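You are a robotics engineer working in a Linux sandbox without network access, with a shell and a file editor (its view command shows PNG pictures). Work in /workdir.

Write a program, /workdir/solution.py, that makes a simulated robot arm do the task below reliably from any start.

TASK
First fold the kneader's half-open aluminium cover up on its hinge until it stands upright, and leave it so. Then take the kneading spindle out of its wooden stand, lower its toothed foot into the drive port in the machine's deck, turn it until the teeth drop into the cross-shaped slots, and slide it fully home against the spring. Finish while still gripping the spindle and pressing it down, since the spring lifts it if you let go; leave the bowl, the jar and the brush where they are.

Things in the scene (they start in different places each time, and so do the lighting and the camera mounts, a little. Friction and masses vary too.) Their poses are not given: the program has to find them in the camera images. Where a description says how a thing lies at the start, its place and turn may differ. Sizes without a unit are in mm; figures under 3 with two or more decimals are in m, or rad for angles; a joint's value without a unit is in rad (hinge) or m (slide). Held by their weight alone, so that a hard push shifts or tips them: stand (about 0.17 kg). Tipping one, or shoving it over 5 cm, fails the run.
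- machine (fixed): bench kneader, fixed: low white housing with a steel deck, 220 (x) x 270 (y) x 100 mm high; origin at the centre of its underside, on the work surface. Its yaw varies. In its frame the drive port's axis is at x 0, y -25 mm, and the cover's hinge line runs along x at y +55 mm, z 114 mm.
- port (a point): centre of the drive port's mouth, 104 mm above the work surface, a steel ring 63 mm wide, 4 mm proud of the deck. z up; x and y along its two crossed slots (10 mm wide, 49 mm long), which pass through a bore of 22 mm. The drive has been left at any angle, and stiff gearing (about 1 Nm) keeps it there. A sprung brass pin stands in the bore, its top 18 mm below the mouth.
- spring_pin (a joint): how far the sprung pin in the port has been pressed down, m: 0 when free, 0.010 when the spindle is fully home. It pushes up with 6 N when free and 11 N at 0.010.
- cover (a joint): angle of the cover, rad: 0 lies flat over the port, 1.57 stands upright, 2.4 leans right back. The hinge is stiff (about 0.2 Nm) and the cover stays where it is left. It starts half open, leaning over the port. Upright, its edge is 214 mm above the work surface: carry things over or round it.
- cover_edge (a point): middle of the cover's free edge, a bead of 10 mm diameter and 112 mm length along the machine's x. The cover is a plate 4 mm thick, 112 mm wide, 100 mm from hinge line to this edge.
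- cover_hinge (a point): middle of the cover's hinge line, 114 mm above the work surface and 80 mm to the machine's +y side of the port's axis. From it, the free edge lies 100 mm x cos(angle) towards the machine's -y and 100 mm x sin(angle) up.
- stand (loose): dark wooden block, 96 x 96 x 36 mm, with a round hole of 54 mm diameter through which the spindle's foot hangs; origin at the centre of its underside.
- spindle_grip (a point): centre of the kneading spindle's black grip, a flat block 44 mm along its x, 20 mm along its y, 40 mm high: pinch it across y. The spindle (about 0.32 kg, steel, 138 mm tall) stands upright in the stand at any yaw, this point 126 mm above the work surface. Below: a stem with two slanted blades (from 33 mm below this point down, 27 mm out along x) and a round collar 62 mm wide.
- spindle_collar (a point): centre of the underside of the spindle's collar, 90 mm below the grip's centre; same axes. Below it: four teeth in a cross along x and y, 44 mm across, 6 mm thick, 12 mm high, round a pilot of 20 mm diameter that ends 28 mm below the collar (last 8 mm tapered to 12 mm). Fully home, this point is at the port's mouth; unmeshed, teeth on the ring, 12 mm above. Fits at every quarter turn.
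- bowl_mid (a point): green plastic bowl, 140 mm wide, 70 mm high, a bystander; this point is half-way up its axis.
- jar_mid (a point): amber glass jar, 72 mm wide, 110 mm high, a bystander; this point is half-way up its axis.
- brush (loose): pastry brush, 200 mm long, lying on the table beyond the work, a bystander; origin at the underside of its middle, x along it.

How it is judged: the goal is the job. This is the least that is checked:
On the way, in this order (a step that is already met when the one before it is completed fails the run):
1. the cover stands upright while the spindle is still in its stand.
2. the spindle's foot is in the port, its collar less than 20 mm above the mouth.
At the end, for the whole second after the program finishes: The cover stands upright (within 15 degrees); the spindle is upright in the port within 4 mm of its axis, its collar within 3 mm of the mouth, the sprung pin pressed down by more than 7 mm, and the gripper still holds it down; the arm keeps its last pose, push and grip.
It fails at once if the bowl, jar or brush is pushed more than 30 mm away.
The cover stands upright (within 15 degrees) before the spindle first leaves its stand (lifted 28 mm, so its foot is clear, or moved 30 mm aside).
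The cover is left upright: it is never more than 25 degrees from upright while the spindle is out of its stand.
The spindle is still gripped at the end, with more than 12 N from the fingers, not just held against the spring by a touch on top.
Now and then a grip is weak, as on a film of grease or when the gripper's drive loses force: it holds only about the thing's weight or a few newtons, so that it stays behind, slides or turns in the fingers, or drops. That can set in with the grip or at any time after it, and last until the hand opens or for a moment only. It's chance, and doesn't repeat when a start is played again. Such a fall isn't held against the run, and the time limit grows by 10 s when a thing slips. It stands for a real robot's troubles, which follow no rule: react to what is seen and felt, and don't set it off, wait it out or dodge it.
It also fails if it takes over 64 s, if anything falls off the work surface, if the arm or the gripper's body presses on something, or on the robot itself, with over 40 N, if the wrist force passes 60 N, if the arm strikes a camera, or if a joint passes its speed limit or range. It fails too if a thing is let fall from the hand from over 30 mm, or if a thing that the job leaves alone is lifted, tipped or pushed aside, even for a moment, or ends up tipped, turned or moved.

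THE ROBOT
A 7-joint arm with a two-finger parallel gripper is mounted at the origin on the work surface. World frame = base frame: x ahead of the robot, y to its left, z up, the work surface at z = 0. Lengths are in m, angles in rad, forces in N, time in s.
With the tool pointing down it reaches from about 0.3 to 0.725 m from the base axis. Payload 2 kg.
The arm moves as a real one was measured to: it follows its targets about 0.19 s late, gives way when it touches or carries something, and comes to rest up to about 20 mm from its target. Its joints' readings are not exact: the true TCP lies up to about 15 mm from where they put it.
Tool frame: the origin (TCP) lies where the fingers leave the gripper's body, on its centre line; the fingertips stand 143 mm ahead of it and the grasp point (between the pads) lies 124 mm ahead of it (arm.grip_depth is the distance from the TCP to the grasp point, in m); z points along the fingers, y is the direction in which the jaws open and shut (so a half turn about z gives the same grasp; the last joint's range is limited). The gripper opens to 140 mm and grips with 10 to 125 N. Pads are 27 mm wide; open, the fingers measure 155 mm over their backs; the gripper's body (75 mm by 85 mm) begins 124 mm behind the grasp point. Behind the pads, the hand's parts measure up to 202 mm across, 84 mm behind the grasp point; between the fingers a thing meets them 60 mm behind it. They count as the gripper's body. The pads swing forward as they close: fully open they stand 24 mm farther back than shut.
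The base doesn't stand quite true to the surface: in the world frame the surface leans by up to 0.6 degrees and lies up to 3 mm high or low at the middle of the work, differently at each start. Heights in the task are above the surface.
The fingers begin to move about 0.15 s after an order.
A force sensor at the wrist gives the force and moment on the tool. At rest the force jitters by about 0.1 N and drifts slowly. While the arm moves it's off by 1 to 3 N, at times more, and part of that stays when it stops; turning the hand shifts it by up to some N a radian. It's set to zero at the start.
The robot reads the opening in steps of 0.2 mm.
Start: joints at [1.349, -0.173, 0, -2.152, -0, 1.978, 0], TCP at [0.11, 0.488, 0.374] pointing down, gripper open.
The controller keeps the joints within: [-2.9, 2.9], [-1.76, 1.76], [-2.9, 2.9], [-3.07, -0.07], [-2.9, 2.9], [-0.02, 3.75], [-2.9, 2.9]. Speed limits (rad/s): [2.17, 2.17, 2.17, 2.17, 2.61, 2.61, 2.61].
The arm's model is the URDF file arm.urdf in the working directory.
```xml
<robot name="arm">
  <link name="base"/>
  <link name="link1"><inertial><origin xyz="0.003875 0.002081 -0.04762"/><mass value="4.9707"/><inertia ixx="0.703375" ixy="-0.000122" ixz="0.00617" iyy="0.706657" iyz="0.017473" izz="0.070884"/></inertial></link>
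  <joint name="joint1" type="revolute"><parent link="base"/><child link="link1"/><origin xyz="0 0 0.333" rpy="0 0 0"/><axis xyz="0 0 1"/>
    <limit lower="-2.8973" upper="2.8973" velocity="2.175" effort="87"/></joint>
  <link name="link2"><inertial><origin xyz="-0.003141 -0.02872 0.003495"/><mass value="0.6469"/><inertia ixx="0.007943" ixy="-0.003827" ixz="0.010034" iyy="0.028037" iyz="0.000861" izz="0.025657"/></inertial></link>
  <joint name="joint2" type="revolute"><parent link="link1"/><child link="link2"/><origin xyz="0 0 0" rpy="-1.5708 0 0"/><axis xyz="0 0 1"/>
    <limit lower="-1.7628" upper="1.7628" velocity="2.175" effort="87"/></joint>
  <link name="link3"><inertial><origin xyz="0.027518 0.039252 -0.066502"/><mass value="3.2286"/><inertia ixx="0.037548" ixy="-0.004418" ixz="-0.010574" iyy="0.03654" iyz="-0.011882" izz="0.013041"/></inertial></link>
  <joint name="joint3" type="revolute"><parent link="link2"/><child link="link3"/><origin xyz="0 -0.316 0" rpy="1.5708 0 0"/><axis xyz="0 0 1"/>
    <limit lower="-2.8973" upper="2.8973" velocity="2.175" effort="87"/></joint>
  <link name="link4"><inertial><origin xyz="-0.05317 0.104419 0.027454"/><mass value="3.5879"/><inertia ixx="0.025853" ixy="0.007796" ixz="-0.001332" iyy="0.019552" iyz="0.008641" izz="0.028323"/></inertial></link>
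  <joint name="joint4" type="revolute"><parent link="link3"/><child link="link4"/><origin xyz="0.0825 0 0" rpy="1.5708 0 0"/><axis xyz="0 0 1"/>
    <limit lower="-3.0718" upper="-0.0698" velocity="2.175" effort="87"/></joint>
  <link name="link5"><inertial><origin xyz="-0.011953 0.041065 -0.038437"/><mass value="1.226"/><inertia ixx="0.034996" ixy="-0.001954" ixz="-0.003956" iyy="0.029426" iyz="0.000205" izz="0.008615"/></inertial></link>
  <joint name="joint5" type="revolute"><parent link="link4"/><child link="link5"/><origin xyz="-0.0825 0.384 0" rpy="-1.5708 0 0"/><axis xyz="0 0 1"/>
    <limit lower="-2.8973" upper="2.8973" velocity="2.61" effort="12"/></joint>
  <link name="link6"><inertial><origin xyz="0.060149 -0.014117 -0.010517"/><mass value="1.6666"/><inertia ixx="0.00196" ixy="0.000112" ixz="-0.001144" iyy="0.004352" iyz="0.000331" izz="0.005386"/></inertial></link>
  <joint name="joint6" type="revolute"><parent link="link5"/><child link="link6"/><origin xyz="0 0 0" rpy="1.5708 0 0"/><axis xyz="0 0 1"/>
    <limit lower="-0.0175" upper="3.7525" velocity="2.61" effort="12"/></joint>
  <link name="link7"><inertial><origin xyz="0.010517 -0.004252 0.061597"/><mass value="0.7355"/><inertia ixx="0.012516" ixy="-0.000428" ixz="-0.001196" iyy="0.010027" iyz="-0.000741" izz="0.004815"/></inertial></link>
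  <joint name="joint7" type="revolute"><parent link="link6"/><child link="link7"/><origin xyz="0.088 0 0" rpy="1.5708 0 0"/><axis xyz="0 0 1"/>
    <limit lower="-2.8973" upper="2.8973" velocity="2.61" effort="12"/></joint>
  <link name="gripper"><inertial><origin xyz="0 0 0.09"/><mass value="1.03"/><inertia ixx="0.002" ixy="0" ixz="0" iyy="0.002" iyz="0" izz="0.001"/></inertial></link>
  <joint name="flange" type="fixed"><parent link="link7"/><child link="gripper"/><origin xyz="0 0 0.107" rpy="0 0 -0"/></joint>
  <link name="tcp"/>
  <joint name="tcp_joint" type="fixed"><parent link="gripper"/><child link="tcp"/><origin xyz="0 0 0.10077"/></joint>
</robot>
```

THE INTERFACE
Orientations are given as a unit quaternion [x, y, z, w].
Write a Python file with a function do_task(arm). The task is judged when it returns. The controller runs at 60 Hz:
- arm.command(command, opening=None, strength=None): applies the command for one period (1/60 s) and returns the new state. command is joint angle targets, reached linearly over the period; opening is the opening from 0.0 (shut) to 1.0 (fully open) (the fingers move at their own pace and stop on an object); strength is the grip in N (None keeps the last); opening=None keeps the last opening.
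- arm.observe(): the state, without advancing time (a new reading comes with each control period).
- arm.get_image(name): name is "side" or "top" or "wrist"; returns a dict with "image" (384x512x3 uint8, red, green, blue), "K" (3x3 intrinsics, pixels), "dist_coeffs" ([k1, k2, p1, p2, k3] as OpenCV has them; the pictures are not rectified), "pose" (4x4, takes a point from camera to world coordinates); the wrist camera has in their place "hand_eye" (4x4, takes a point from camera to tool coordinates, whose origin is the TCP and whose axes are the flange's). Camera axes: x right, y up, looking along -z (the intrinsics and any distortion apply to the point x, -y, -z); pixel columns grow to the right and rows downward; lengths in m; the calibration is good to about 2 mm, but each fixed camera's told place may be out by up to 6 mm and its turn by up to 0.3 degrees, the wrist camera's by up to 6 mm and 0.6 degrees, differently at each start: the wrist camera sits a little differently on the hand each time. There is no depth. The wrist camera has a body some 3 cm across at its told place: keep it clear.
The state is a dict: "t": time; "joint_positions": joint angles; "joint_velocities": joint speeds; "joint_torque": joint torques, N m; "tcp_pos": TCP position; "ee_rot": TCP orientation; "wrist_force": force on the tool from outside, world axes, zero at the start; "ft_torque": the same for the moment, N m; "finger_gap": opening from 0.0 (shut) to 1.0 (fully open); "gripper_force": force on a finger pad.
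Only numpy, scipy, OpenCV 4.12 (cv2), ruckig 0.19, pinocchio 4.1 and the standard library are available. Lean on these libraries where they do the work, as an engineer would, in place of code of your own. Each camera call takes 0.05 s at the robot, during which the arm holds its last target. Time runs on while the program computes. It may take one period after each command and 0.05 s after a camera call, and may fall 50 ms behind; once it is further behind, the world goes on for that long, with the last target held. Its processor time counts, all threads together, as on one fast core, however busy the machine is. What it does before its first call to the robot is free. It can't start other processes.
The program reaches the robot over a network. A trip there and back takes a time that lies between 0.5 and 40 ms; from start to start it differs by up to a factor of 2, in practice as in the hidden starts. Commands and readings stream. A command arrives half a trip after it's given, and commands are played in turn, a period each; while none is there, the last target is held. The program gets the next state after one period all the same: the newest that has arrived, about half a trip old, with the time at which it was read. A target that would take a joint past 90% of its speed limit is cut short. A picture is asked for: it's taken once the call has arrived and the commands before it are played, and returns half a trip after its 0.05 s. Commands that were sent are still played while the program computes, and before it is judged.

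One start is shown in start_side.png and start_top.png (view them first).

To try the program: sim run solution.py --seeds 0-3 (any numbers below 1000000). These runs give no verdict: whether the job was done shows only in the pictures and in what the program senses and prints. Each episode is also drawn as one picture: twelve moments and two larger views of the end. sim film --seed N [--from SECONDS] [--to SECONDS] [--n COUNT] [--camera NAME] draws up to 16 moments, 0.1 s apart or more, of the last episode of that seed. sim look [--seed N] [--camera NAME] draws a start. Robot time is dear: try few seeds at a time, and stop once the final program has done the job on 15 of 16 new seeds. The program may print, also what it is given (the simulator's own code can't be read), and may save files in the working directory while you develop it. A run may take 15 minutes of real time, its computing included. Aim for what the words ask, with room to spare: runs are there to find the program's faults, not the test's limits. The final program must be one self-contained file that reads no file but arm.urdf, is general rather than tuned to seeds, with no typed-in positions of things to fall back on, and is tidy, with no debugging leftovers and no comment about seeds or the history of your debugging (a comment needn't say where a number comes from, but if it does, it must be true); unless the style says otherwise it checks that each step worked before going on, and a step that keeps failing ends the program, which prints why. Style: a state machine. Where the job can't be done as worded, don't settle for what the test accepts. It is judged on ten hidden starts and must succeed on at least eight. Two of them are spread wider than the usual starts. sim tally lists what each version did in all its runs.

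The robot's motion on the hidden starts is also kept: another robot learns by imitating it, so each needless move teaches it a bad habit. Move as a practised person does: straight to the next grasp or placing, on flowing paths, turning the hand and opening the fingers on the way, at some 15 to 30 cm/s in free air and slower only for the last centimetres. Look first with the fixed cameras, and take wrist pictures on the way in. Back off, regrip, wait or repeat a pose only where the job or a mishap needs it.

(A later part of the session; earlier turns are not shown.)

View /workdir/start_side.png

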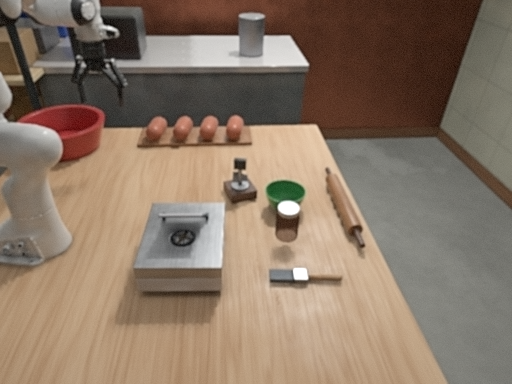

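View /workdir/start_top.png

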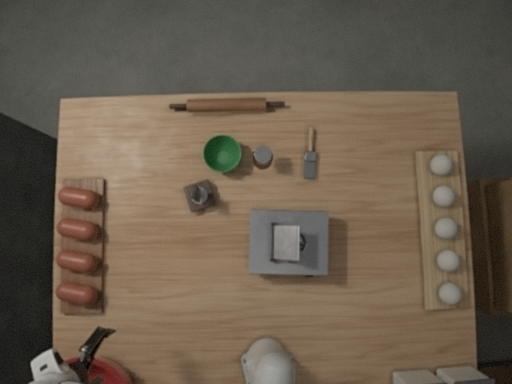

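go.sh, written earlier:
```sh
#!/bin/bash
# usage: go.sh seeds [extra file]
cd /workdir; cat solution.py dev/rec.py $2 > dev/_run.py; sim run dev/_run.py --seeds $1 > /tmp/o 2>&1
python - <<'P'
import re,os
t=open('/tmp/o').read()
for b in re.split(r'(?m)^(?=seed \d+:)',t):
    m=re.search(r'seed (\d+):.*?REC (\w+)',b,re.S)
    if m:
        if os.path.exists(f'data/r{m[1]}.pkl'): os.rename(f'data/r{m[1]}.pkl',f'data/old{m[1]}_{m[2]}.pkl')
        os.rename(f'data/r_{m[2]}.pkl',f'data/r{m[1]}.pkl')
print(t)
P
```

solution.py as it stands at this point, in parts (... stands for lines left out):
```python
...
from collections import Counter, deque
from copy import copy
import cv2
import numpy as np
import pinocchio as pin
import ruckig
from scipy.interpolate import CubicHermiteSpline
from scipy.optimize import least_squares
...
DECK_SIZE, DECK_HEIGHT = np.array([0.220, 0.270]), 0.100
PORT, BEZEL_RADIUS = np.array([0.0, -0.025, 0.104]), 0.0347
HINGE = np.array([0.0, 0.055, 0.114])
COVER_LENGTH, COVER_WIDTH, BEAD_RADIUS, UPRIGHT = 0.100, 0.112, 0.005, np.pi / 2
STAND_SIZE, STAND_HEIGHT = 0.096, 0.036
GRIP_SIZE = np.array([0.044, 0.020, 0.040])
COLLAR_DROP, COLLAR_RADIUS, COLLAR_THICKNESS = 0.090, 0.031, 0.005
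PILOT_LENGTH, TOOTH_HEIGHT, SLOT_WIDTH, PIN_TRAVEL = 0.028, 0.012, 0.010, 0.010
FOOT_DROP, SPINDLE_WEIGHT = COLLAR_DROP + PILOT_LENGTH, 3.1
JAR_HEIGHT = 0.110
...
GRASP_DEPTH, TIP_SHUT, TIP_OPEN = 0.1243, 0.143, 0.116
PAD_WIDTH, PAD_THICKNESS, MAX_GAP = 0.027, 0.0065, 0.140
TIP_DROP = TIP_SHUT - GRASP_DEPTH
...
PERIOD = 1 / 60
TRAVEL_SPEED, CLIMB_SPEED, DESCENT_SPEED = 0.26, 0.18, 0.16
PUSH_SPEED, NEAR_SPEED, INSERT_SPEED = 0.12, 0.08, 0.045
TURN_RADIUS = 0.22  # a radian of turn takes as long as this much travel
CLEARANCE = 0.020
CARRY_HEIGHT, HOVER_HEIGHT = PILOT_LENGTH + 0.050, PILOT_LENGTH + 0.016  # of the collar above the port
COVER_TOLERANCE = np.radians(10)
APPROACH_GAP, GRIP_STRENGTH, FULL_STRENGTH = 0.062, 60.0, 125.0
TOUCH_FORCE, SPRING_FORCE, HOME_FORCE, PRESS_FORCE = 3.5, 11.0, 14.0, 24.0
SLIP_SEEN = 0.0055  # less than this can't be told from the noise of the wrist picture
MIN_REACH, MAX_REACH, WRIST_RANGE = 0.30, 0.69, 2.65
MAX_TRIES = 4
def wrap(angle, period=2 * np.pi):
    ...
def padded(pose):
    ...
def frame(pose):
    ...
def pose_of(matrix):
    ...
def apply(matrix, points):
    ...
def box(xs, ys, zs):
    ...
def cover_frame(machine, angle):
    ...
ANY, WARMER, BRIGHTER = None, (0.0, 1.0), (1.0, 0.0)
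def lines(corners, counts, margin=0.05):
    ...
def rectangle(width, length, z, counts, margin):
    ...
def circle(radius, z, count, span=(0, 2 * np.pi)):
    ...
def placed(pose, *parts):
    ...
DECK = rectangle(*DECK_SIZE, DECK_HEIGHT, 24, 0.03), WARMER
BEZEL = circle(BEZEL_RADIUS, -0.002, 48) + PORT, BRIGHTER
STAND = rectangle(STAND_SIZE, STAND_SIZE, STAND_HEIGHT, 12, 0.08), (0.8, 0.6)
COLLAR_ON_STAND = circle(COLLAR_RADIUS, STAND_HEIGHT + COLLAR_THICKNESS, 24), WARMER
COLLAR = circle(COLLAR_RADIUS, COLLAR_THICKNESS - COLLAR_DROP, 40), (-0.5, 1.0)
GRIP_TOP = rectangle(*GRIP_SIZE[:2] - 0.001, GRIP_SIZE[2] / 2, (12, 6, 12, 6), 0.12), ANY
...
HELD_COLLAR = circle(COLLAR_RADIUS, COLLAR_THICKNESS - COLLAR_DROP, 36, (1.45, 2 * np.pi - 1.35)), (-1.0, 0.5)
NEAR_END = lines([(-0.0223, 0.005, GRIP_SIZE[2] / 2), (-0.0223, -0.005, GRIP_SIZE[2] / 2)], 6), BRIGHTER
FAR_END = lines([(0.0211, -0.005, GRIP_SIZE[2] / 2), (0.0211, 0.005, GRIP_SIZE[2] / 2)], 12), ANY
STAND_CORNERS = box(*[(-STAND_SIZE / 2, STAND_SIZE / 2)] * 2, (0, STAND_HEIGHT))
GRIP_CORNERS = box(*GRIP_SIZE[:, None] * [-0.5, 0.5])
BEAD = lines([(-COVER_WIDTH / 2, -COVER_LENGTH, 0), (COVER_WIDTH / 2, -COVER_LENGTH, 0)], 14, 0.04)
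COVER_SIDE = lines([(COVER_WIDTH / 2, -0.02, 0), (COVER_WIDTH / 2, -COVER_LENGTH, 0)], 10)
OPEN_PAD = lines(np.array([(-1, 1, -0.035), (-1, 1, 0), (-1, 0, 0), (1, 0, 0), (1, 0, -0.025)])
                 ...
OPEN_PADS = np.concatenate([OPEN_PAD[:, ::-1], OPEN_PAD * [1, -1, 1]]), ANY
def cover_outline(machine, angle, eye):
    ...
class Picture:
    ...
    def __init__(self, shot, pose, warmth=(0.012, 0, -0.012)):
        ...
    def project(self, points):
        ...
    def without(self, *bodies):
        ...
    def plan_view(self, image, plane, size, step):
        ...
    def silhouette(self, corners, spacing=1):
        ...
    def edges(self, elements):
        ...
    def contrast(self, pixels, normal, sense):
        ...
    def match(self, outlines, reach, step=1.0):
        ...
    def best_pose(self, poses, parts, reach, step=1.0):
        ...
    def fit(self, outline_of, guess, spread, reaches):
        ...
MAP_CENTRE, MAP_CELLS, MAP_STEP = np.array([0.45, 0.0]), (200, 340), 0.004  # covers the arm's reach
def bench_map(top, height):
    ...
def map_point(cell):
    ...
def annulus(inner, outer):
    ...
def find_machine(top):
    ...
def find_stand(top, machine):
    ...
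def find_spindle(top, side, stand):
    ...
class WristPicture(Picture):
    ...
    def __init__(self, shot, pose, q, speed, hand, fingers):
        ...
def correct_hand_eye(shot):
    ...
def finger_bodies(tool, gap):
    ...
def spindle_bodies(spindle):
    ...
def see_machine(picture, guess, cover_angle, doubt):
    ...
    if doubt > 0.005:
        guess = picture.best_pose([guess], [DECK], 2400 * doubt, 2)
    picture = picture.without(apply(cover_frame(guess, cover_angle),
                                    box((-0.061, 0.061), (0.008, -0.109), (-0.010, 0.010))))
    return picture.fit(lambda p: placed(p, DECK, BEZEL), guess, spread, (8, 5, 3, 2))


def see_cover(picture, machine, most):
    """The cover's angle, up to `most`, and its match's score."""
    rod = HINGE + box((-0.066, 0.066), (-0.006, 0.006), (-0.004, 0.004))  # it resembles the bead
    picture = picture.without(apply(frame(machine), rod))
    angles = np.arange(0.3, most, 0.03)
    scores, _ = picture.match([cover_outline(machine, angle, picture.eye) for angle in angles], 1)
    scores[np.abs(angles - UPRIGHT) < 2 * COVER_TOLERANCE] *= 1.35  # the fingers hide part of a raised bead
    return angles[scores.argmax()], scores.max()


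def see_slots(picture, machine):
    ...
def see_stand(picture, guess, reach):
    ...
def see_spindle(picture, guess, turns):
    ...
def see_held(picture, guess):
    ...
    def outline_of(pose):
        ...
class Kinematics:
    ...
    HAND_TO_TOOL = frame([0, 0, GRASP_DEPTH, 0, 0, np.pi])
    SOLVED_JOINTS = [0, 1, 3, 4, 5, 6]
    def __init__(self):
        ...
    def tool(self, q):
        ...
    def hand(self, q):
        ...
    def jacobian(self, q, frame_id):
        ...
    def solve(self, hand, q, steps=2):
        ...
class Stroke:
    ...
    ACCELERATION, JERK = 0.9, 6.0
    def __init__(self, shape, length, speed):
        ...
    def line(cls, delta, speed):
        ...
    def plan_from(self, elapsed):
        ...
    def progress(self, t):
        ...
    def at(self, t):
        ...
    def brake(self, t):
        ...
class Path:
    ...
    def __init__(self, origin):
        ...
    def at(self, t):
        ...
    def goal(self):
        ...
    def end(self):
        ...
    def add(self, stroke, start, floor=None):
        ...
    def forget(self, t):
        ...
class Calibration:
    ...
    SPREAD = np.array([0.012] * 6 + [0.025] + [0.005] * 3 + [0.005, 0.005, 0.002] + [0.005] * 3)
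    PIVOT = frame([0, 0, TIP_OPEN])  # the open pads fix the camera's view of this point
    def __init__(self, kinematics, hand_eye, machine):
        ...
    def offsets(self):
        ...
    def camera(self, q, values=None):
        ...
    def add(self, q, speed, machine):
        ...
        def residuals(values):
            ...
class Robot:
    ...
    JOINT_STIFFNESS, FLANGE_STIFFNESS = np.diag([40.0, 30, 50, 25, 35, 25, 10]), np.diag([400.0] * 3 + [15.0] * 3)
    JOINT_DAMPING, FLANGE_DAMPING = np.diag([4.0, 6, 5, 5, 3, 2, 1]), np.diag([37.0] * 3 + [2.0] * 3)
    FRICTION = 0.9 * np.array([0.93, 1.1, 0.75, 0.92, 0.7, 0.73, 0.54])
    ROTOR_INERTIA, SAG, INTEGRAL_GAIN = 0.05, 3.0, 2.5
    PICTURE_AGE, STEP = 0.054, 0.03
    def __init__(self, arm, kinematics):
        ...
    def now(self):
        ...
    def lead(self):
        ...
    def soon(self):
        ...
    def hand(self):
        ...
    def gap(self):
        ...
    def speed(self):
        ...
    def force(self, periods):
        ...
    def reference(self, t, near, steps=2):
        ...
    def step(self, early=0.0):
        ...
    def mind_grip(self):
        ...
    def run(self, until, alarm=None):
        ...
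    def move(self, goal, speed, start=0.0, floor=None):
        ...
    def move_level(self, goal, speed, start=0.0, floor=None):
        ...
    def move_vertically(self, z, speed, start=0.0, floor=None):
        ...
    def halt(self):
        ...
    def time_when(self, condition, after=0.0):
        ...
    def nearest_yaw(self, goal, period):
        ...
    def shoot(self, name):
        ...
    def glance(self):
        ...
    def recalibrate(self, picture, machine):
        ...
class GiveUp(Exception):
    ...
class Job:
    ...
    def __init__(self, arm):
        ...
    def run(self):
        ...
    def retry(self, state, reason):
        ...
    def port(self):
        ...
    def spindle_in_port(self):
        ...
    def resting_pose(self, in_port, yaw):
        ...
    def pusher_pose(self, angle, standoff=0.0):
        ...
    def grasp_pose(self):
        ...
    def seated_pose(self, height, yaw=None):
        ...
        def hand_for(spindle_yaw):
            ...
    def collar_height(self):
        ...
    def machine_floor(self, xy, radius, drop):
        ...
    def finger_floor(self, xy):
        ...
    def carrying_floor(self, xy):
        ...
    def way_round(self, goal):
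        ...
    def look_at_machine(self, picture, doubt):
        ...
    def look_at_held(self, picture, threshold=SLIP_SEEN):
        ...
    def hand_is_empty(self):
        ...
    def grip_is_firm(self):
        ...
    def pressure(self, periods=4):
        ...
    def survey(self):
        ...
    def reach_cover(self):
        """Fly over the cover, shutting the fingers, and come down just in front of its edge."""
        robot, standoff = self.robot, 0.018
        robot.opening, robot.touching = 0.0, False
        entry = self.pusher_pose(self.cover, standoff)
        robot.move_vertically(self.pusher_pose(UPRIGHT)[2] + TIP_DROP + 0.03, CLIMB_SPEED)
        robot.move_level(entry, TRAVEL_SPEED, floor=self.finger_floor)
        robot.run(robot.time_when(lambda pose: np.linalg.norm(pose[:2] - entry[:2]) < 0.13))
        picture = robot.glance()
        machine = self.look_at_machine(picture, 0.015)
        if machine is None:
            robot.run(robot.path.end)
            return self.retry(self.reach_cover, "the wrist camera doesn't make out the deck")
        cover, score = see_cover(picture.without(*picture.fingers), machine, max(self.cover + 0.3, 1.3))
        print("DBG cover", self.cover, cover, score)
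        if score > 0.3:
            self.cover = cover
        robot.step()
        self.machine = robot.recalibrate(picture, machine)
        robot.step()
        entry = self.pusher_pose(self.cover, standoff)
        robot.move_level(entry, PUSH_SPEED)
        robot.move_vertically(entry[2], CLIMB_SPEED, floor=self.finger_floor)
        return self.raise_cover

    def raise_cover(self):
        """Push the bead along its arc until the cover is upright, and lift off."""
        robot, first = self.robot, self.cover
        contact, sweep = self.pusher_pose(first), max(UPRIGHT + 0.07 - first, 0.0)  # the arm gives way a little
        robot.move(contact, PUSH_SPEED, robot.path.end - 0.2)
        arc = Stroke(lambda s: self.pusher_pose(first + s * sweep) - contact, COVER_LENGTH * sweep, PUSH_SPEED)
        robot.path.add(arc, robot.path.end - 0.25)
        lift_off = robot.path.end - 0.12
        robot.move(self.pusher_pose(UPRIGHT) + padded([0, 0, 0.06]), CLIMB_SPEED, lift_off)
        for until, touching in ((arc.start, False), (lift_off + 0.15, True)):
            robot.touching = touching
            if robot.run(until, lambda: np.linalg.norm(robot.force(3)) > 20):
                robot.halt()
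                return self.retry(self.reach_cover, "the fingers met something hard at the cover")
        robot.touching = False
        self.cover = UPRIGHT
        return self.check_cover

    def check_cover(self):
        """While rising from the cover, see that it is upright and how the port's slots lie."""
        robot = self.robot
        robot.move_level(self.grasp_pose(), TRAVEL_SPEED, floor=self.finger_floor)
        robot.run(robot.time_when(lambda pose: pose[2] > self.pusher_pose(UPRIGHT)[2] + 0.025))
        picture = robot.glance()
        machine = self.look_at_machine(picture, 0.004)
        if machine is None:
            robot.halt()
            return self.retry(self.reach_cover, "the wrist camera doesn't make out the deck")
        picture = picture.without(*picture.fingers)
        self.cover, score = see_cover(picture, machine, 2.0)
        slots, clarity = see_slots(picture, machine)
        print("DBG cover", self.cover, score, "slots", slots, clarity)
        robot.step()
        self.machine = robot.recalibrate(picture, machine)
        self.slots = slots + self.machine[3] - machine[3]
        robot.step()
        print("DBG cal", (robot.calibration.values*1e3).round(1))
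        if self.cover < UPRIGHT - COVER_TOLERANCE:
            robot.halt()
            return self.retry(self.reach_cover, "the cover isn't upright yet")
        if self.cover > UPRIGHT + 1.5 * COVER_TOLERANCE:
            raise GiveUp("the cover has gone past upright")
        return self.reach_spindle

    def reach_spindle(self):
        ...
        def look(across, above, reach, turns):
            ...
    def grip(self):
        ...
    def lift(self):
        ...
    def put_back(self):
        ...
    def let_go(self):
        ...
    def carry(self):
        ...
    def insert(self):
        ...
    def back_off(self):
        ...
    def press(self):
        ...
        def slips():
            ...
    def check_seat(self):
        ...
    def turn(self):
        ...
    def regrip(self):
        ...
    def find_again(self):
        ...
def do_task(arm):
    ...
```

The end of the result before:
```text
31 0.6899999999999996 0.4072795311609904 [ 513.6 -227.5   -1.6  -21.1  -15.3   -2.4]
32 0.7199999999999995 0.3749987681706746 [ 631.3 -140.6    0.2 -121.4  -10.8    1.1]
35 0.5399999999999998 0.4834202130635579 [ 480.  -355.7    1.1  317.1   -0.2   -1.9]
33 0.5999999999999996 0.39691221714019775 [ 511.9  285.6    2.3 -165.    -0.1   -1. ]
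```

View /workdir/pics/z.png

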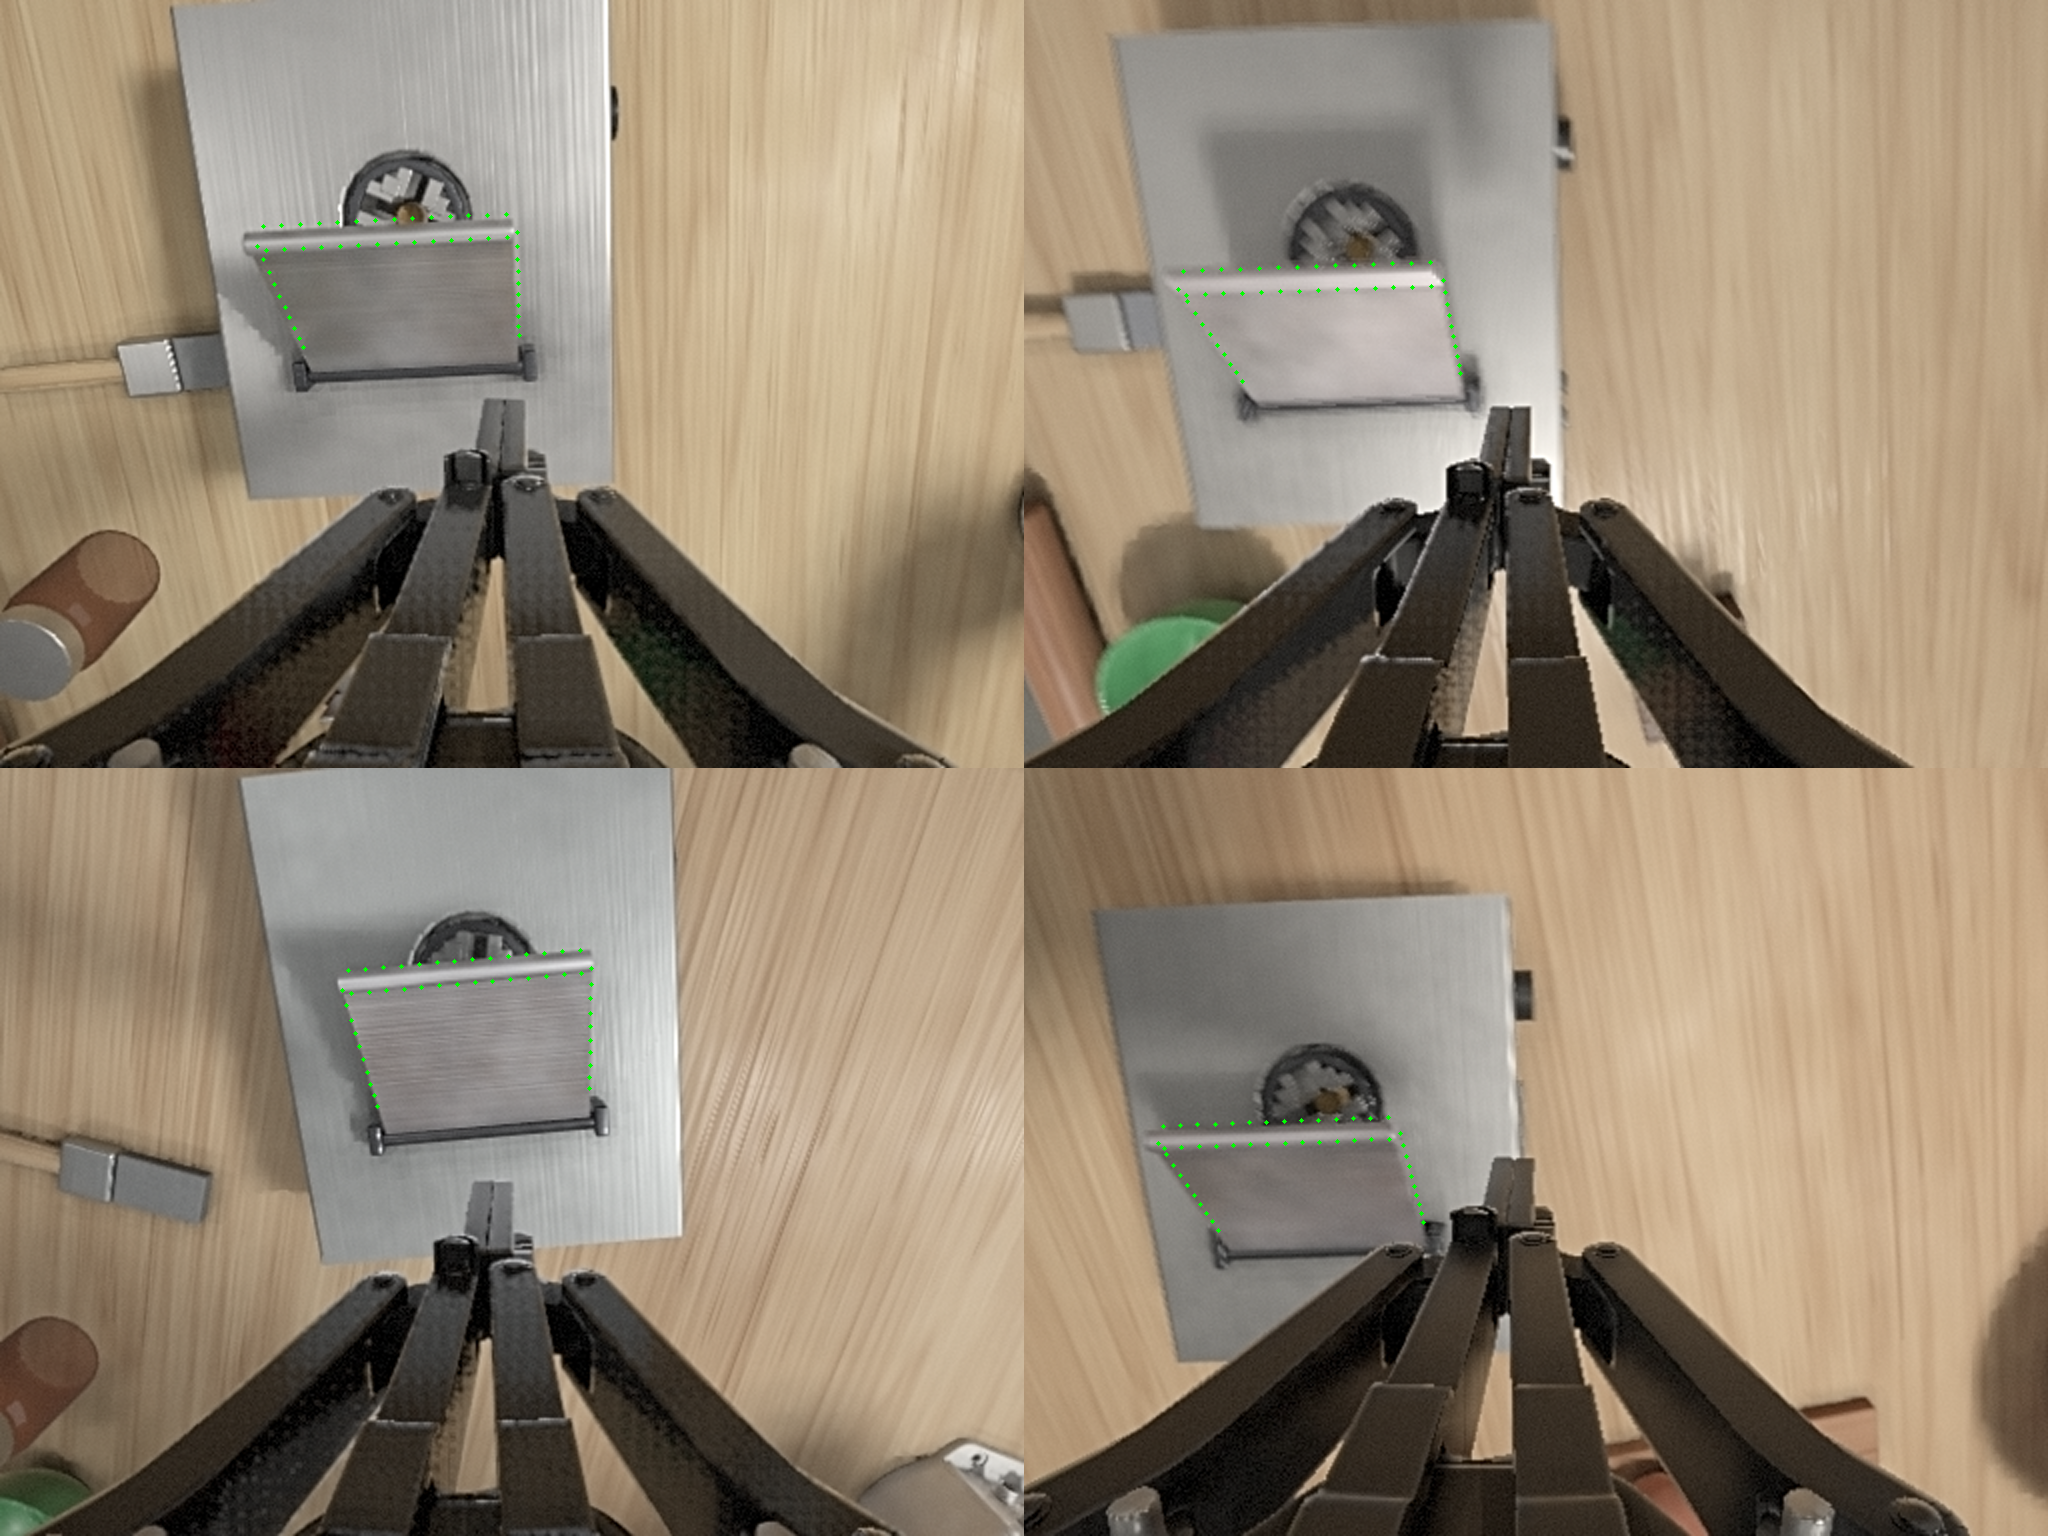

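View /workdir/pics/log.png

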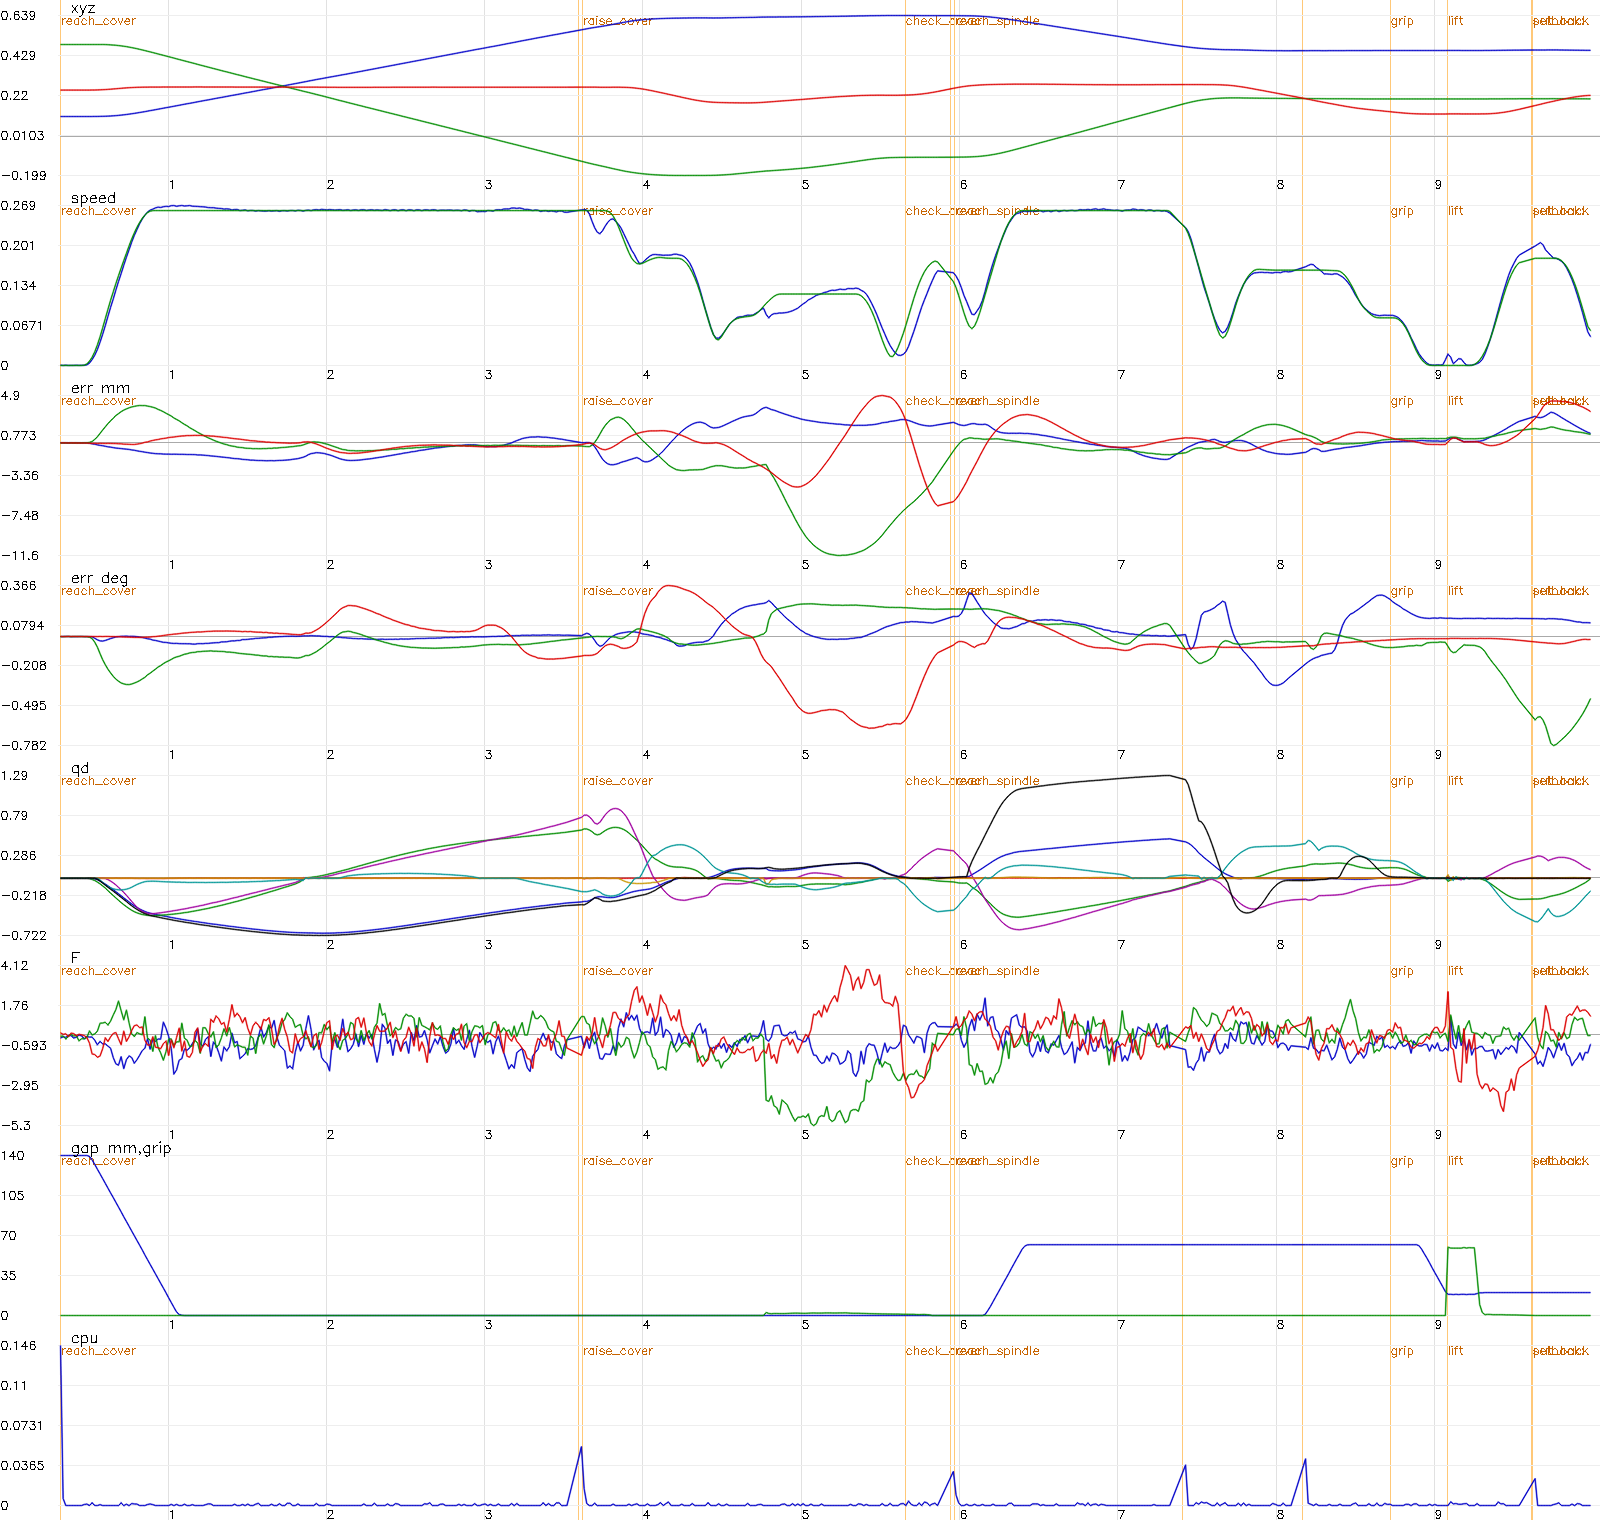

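```bash
cd /workdir && python - <<'P'
s=open('solution.py').read()
def rep(a,b):
    global s
    assert s.count(a)==1,(s.count(a),a); s=s.replace(a,b)
rep('''def see_cover(picture, machine, most):
    """The cover's angle, up to `most`, and its match's score."""''','''def see_cover(picture, machine, most, expected=np.inf):
    """The cover's angle, up to `most`, and its match's score; angles near `expected` are favoured."""''')
rep('''    scores[np.abs(angles - UPRIGHT) < 2 * COVER_TOLERANCE] *= 1.35  # the fingers hide part of a raised bead
''','''    scores[np.abs(angles - expected) < 0.3] *= 1.35
''')
rep('''see_cover(picture, machine, 2.0)''','''see_cover(picture, machine, 2.0, expected=UPRIGHT)''')
open('solution.py','w').write(s)
P
cat >> dev/stage.py <<'P'
_ins=Job.insert
def insert(s):
    r=s.robot
    if 'once' in _T or _T['k'] not in('lost','bore'): return _ins(s)
    _T['once']=1
    if _T['k']=='bore':
        r.move_level(r.path.goal+[.009,.006,0,0,0,0],.08); return _ins(s)
    r.move(s.seated_pose(.018,r.path.goal[3]+.3),.06,r.path.end); r.run(r.path.end)
    r.opening=.25; r.wanted_load=0; r.run(r.now+.4); r.move_vertically(r.path.goal[2]+.05,.15); r.run(r.path.end); r.opening=0.; r.run(r.now+1,s.hand_is_empty)
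    return s.retry(s.find_again,'STAGED lost')
Job.insert=insert
_pp=Job.pusher_pose
def _p(s,angle,standoff=0.):
    if _T['k']=='cover' and not s.setbacks and angle>1.2 and _in('raise_cover') and not _in('check_cover'):
        p=_pp(s,1.2,standoff); p[2]=_pp(s,angle)[2]; return p
    return _pp(s,angle,standoff)
Job.pusher_pose=_p
P
rm -f dev/lock*; echo "lost bore cover press" > dev/queue.txt; bash dev/go.sh 36-39 dev/stage.py | grep -v "DBG cal"
```

```text
seed 36: ran (16.49 s, 0.05 s of it while the program computed)
  peaks (forces smoothed over 0.04 s; joint_speed as a share of its limit): {'wrist_N': 20.74, 'joint_speed': 0.35}
  printed:
     0.00 s  survey
    STAGED press
     0.32 s  reach_cover
    DBG cover 0.5999999999999996 0.6299999999999997 0.49281267325083417
     1.89 s  raise_cover
     4.06 s  check_cover
    DBG cover 1.559999999999999 0.381503114104271 slots 0.5934119456780721 0.937125187743519
     4.37 s  reach_spindle
    DBG spindle [ 597.8 -276.7    2.8  373.4] [ 598.1 -275.5  128.7  848.5    9.4  -11.8] 0.86
    DBG spindle [ 597.3 -275.     1.6  376.6] [ 597.5 -274.2  127.9  848.5    3.2   -6.3] 0.93
     8.03 s  grip
    DBG grip 0.018530000000000005 59.32613790035248 [ 0.   0.   2.3 -0.   4.  -0. ]
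     8.42 s  lift
    DBG held [ 0.6  0.5  4.2 -0.  -0.7  0.4] 1.0 2.3
     8.97 s  carry
    DBG held [ 0.7  0.9  3.6 -0.  20.5  0.7] 0.59 2.5
    DBG port [-0.8313 -0.1444  0.5076]
    11.55 s  insert
    12.40 s  press
    STAGED on 12.4 0.018530000000000005
    12.62 s  setback: the spindle slips in the fingers
    12.62 s  regrip
    DBG held [ 1.1  0.4  3.1 -0.1 14.6  0.2] 1.0 1.7
    13.82 s  grip
    DBG grip 0.018312000000000002 59.64550852775574 [-0.5 -0.   3.4  0.   1.3  0. ]
    14.12 s  press
    15.06 s  check_seat
    DBG held [ 0.   0.3  1.9 -0.   6.3  0.2] 1.0 1.5
    DBG end -0.00031831293863221477 0.01048552338514569 [-0.7716  1.3189 23.6342] 0.018530000000000005 61.68434500694275
    15.18 s  done: the cover is upright and the spindle is held home
    REC d920310d
seed 37: ran (16.72 s, 0.1 s of it while the program computed)
  peaks (forces smoothed over 0.04 s; joint_speed as a share of its limit): {'wrist_N': 14.93, 'joint_speed': 0.39}
  printed:
     0.00 s  survey
    STAGED cover
     0.37 s  reach_cover
    DBG cover 0.7799999999999996 0.8099999999999996 0.5580859978993734
     3.59 s  raise_cover
     5.54 s  check_cover
    DBG cover 1.1699999999999993 0.26256364583969116 slots 1.1693705988362009 0.6538779646781858
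     5.85 s  setback: the cover isn't upright yet
     5.85 s  reach_cover
    DBG cover 1.1699999999999993 1.1099999999999992 0.27801309029261273
     5.99 s  raise_cover
     7.94 s  check_cover
    DBG cover 1.529999999999999 0.31788245737552645 slots 1.1693705988362009 0.8296462364033614
     8.25 s  reach_spindle
    DBG spindle [501.1  76.4  -1.5 864.8] [ 501.4   77.2  124.3 1682.3    5.7    2.7] 0.83
    DBG spindle [500.9  73.4   0.3 869.6] [ 501.4   75.4  125.5 1680.7   11.8    4.2] 0.89
    10.57 s  grip
    DBG grip 0.018312000000000002 59.86650824546814 [-0.7  0.   2.1 -0.  11.4  0. ]
    10.96 s  lift
    DBG held [-0.9  0.2 -2.1  0.  10.5  0.3] 0.93 4.2
    11.53 s  carry
    DBG held [-1.1  0.3 -3.2 -0.  21.2  0.4] 0.83 1.8
    DBG port [ 0.0868 -0.2113  1.7621]
    13.67 s  insert
    14.50 s  press
    15.28 s  check_seat
    DBG held [-1.4  0.1 -3.8 -0.  17.3  0.3] 0.89 2.1
    DBG end -0.00484272316613249 0.008337893290834786 [ 0.8401  0.0058 17.434 ] 0.018530000000000005 60.91419696807861
    15.40 s  done: the cover is upright and the spindle is held home
    REC 8830b0e3
seed 38: ran (20.71 s, 0.07 s of it while the program computed)
  peaks (forces smoothed over 0.04 s; joint_speed as a share of its limit): {'wrist_N': 16.52, 'joint_speed': 0.33}
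  printed:
     0.00 s  survey
    STAGED lost
     0.33 s  reach_cover
    DBG cover 0.7499999999999996 0.6899999999999996 0.5179415543874105
     2.29 s  raise_cover
     4.39 s  check_cover
    DBG cover 1.5899999999999987 0.3808060884475708 slots 0.3490658503988659 0.9543921663845236
     4.69 s  reach_spindle
    DBG spindle [ 490.9 -348.6    2.7 1328.2] [ 488.9 -347.8  129.1  481.2  -11.1  -14.8] 0.89
    DBG spindle [ 490.5 -349.9    3.1 1332.7] [ 488.6 -349.3  129.7  465.   -14.6  -12.2] 0.89
     8.08 s  grip
    DBG grip 0.018312000000000002 59.843239188194275 [ -0.4   0.    1.3   0.  -13.6  -0. ]
     8.47 s  lift
    DBG held [ -0.4  -0.    1.4   0.  -12.7  -0.1] 0.98 0.2
     9.03 s  carry
    DBG held [-0.5  0.2  1.4 -0.   1.1  0.1] 0.7 1.8
    DBG port [0.5278 0.2938 2.11  ]
    11.38 s  insert
    14.61 s  setback: STAGED lost
    14.61 s  find_again
    14.61 s  let_go
    15.66 s  reach_spindle
    DBG spindle [ 490.5 -349.9    3.1 1332.7] [420.6 131.1 205.8 648.8  -8.1  -5.6] 0.87
    DBG spindle [ 490.5 -349.9    3.1 1332.7] [420.4 131.1 206.2 646.6  -9.3  -6.7] 0.87
    16.77 s  grip
    DBG grip 0.018530000000000005 59.19669449329376 [-0.6  0.   2.6 -0.  -9.1 -0. ]
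    17.15 s  press
    19.28 s  check_seat
    DBG held [ -0.3   0.1   2.5  -0.  -13.2   0.1] 1.0 0.8
    DBG end -0.002048594403761747 0.012346482798082536 [-0.3444  0.314  19.8599] 0.018530000000000005 61.38305425643921
    19.39 s  done: the cover is upright and the spindle is held home
    REC ddc1f152
seed 39: ran (19.32 s)
  peaks (forces smoothed over 0.04 s; joint_speed as a share of its limit): {'wrist_N': 18.7, 'joint_speed': 0.54}
  printed:
     0.00 s  survey
    STAGED bore
     0.27 s  reach_cover
    DBG cover 0.3 0.6299999999999997 0.6073019901911417
     4.14 s  raise_cover
     6.31 s  check_cover
    DBG cover 1.559999999999999 0.3851016998291016 slots 1.0297442586766545 0.9113815853689554
     6.62 s  reach_spindle
    DBG spindle [ 545.9  140.5    2.6 1154.1] [ 544.4  139.2  128.8 1860.9   -6.5  -20.5] 0.93
    DBG spindle [ 545.3  140.1    3.5 1144.9] [ 543.6  139.5  129.3 1840.9    2.1  -18.2] 0.79
     9.60 s  grip
    DBG grip 0.018312000000000002 60.75102210044861 [-0.5  0.   1.8 -0.   2.1 -0. ]
     9.98 s  lift
    DBG held [-0.6 -0.7  2.1  0.  -5.9 -0.6] 1.0 1.2
    10.54 s  carry
    DBG held [-0.5 -0.4  2.   0.1  0.5 -0.5] 0.85 0.7
    DBG port [-0.582  -0.3126  1.7445]
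    13.23 s  insert
    14.43 s  setback: the pilot missed the bore
    14.43 s  back_off
    DBG held [-0.3 -0.4  1.9  0.1 -8.5 -0.5] 0.74 0.6
    15.91 s  carry
    DBG held [-0.2 -0.2  1.6  0.1 -7.6 -0.4] 0.8 0.4
    DBG port [ 0.4526  0.0439 -0.7707]
    16.02 s  insert
    17.09 s  press
    17.89 s  check_seat
    DBG held [-0.3 -0.8  2.2  0.1 -9.8 -0.8] 0.96 0.6
    DBG end -0.0019502897802671781 0.009310150422496721 [-0.6671  0.0913 22.3945] 0.018312000000000002 62.667092084884644
    18.01 s  done: the cover is upright and the spindle is held home
    REC 1533a9d7
seed 36 drawn, picture: /workdir/pics/film_59_36.png
seed 37 drawn, picture: /workdir/pics/film_59_37.png
seed 38 drawn, picture: /workdir/pics/film_59_38.png
seed 39 drawn, picture: /workdir/pics/film_59_39.png
4 run
```

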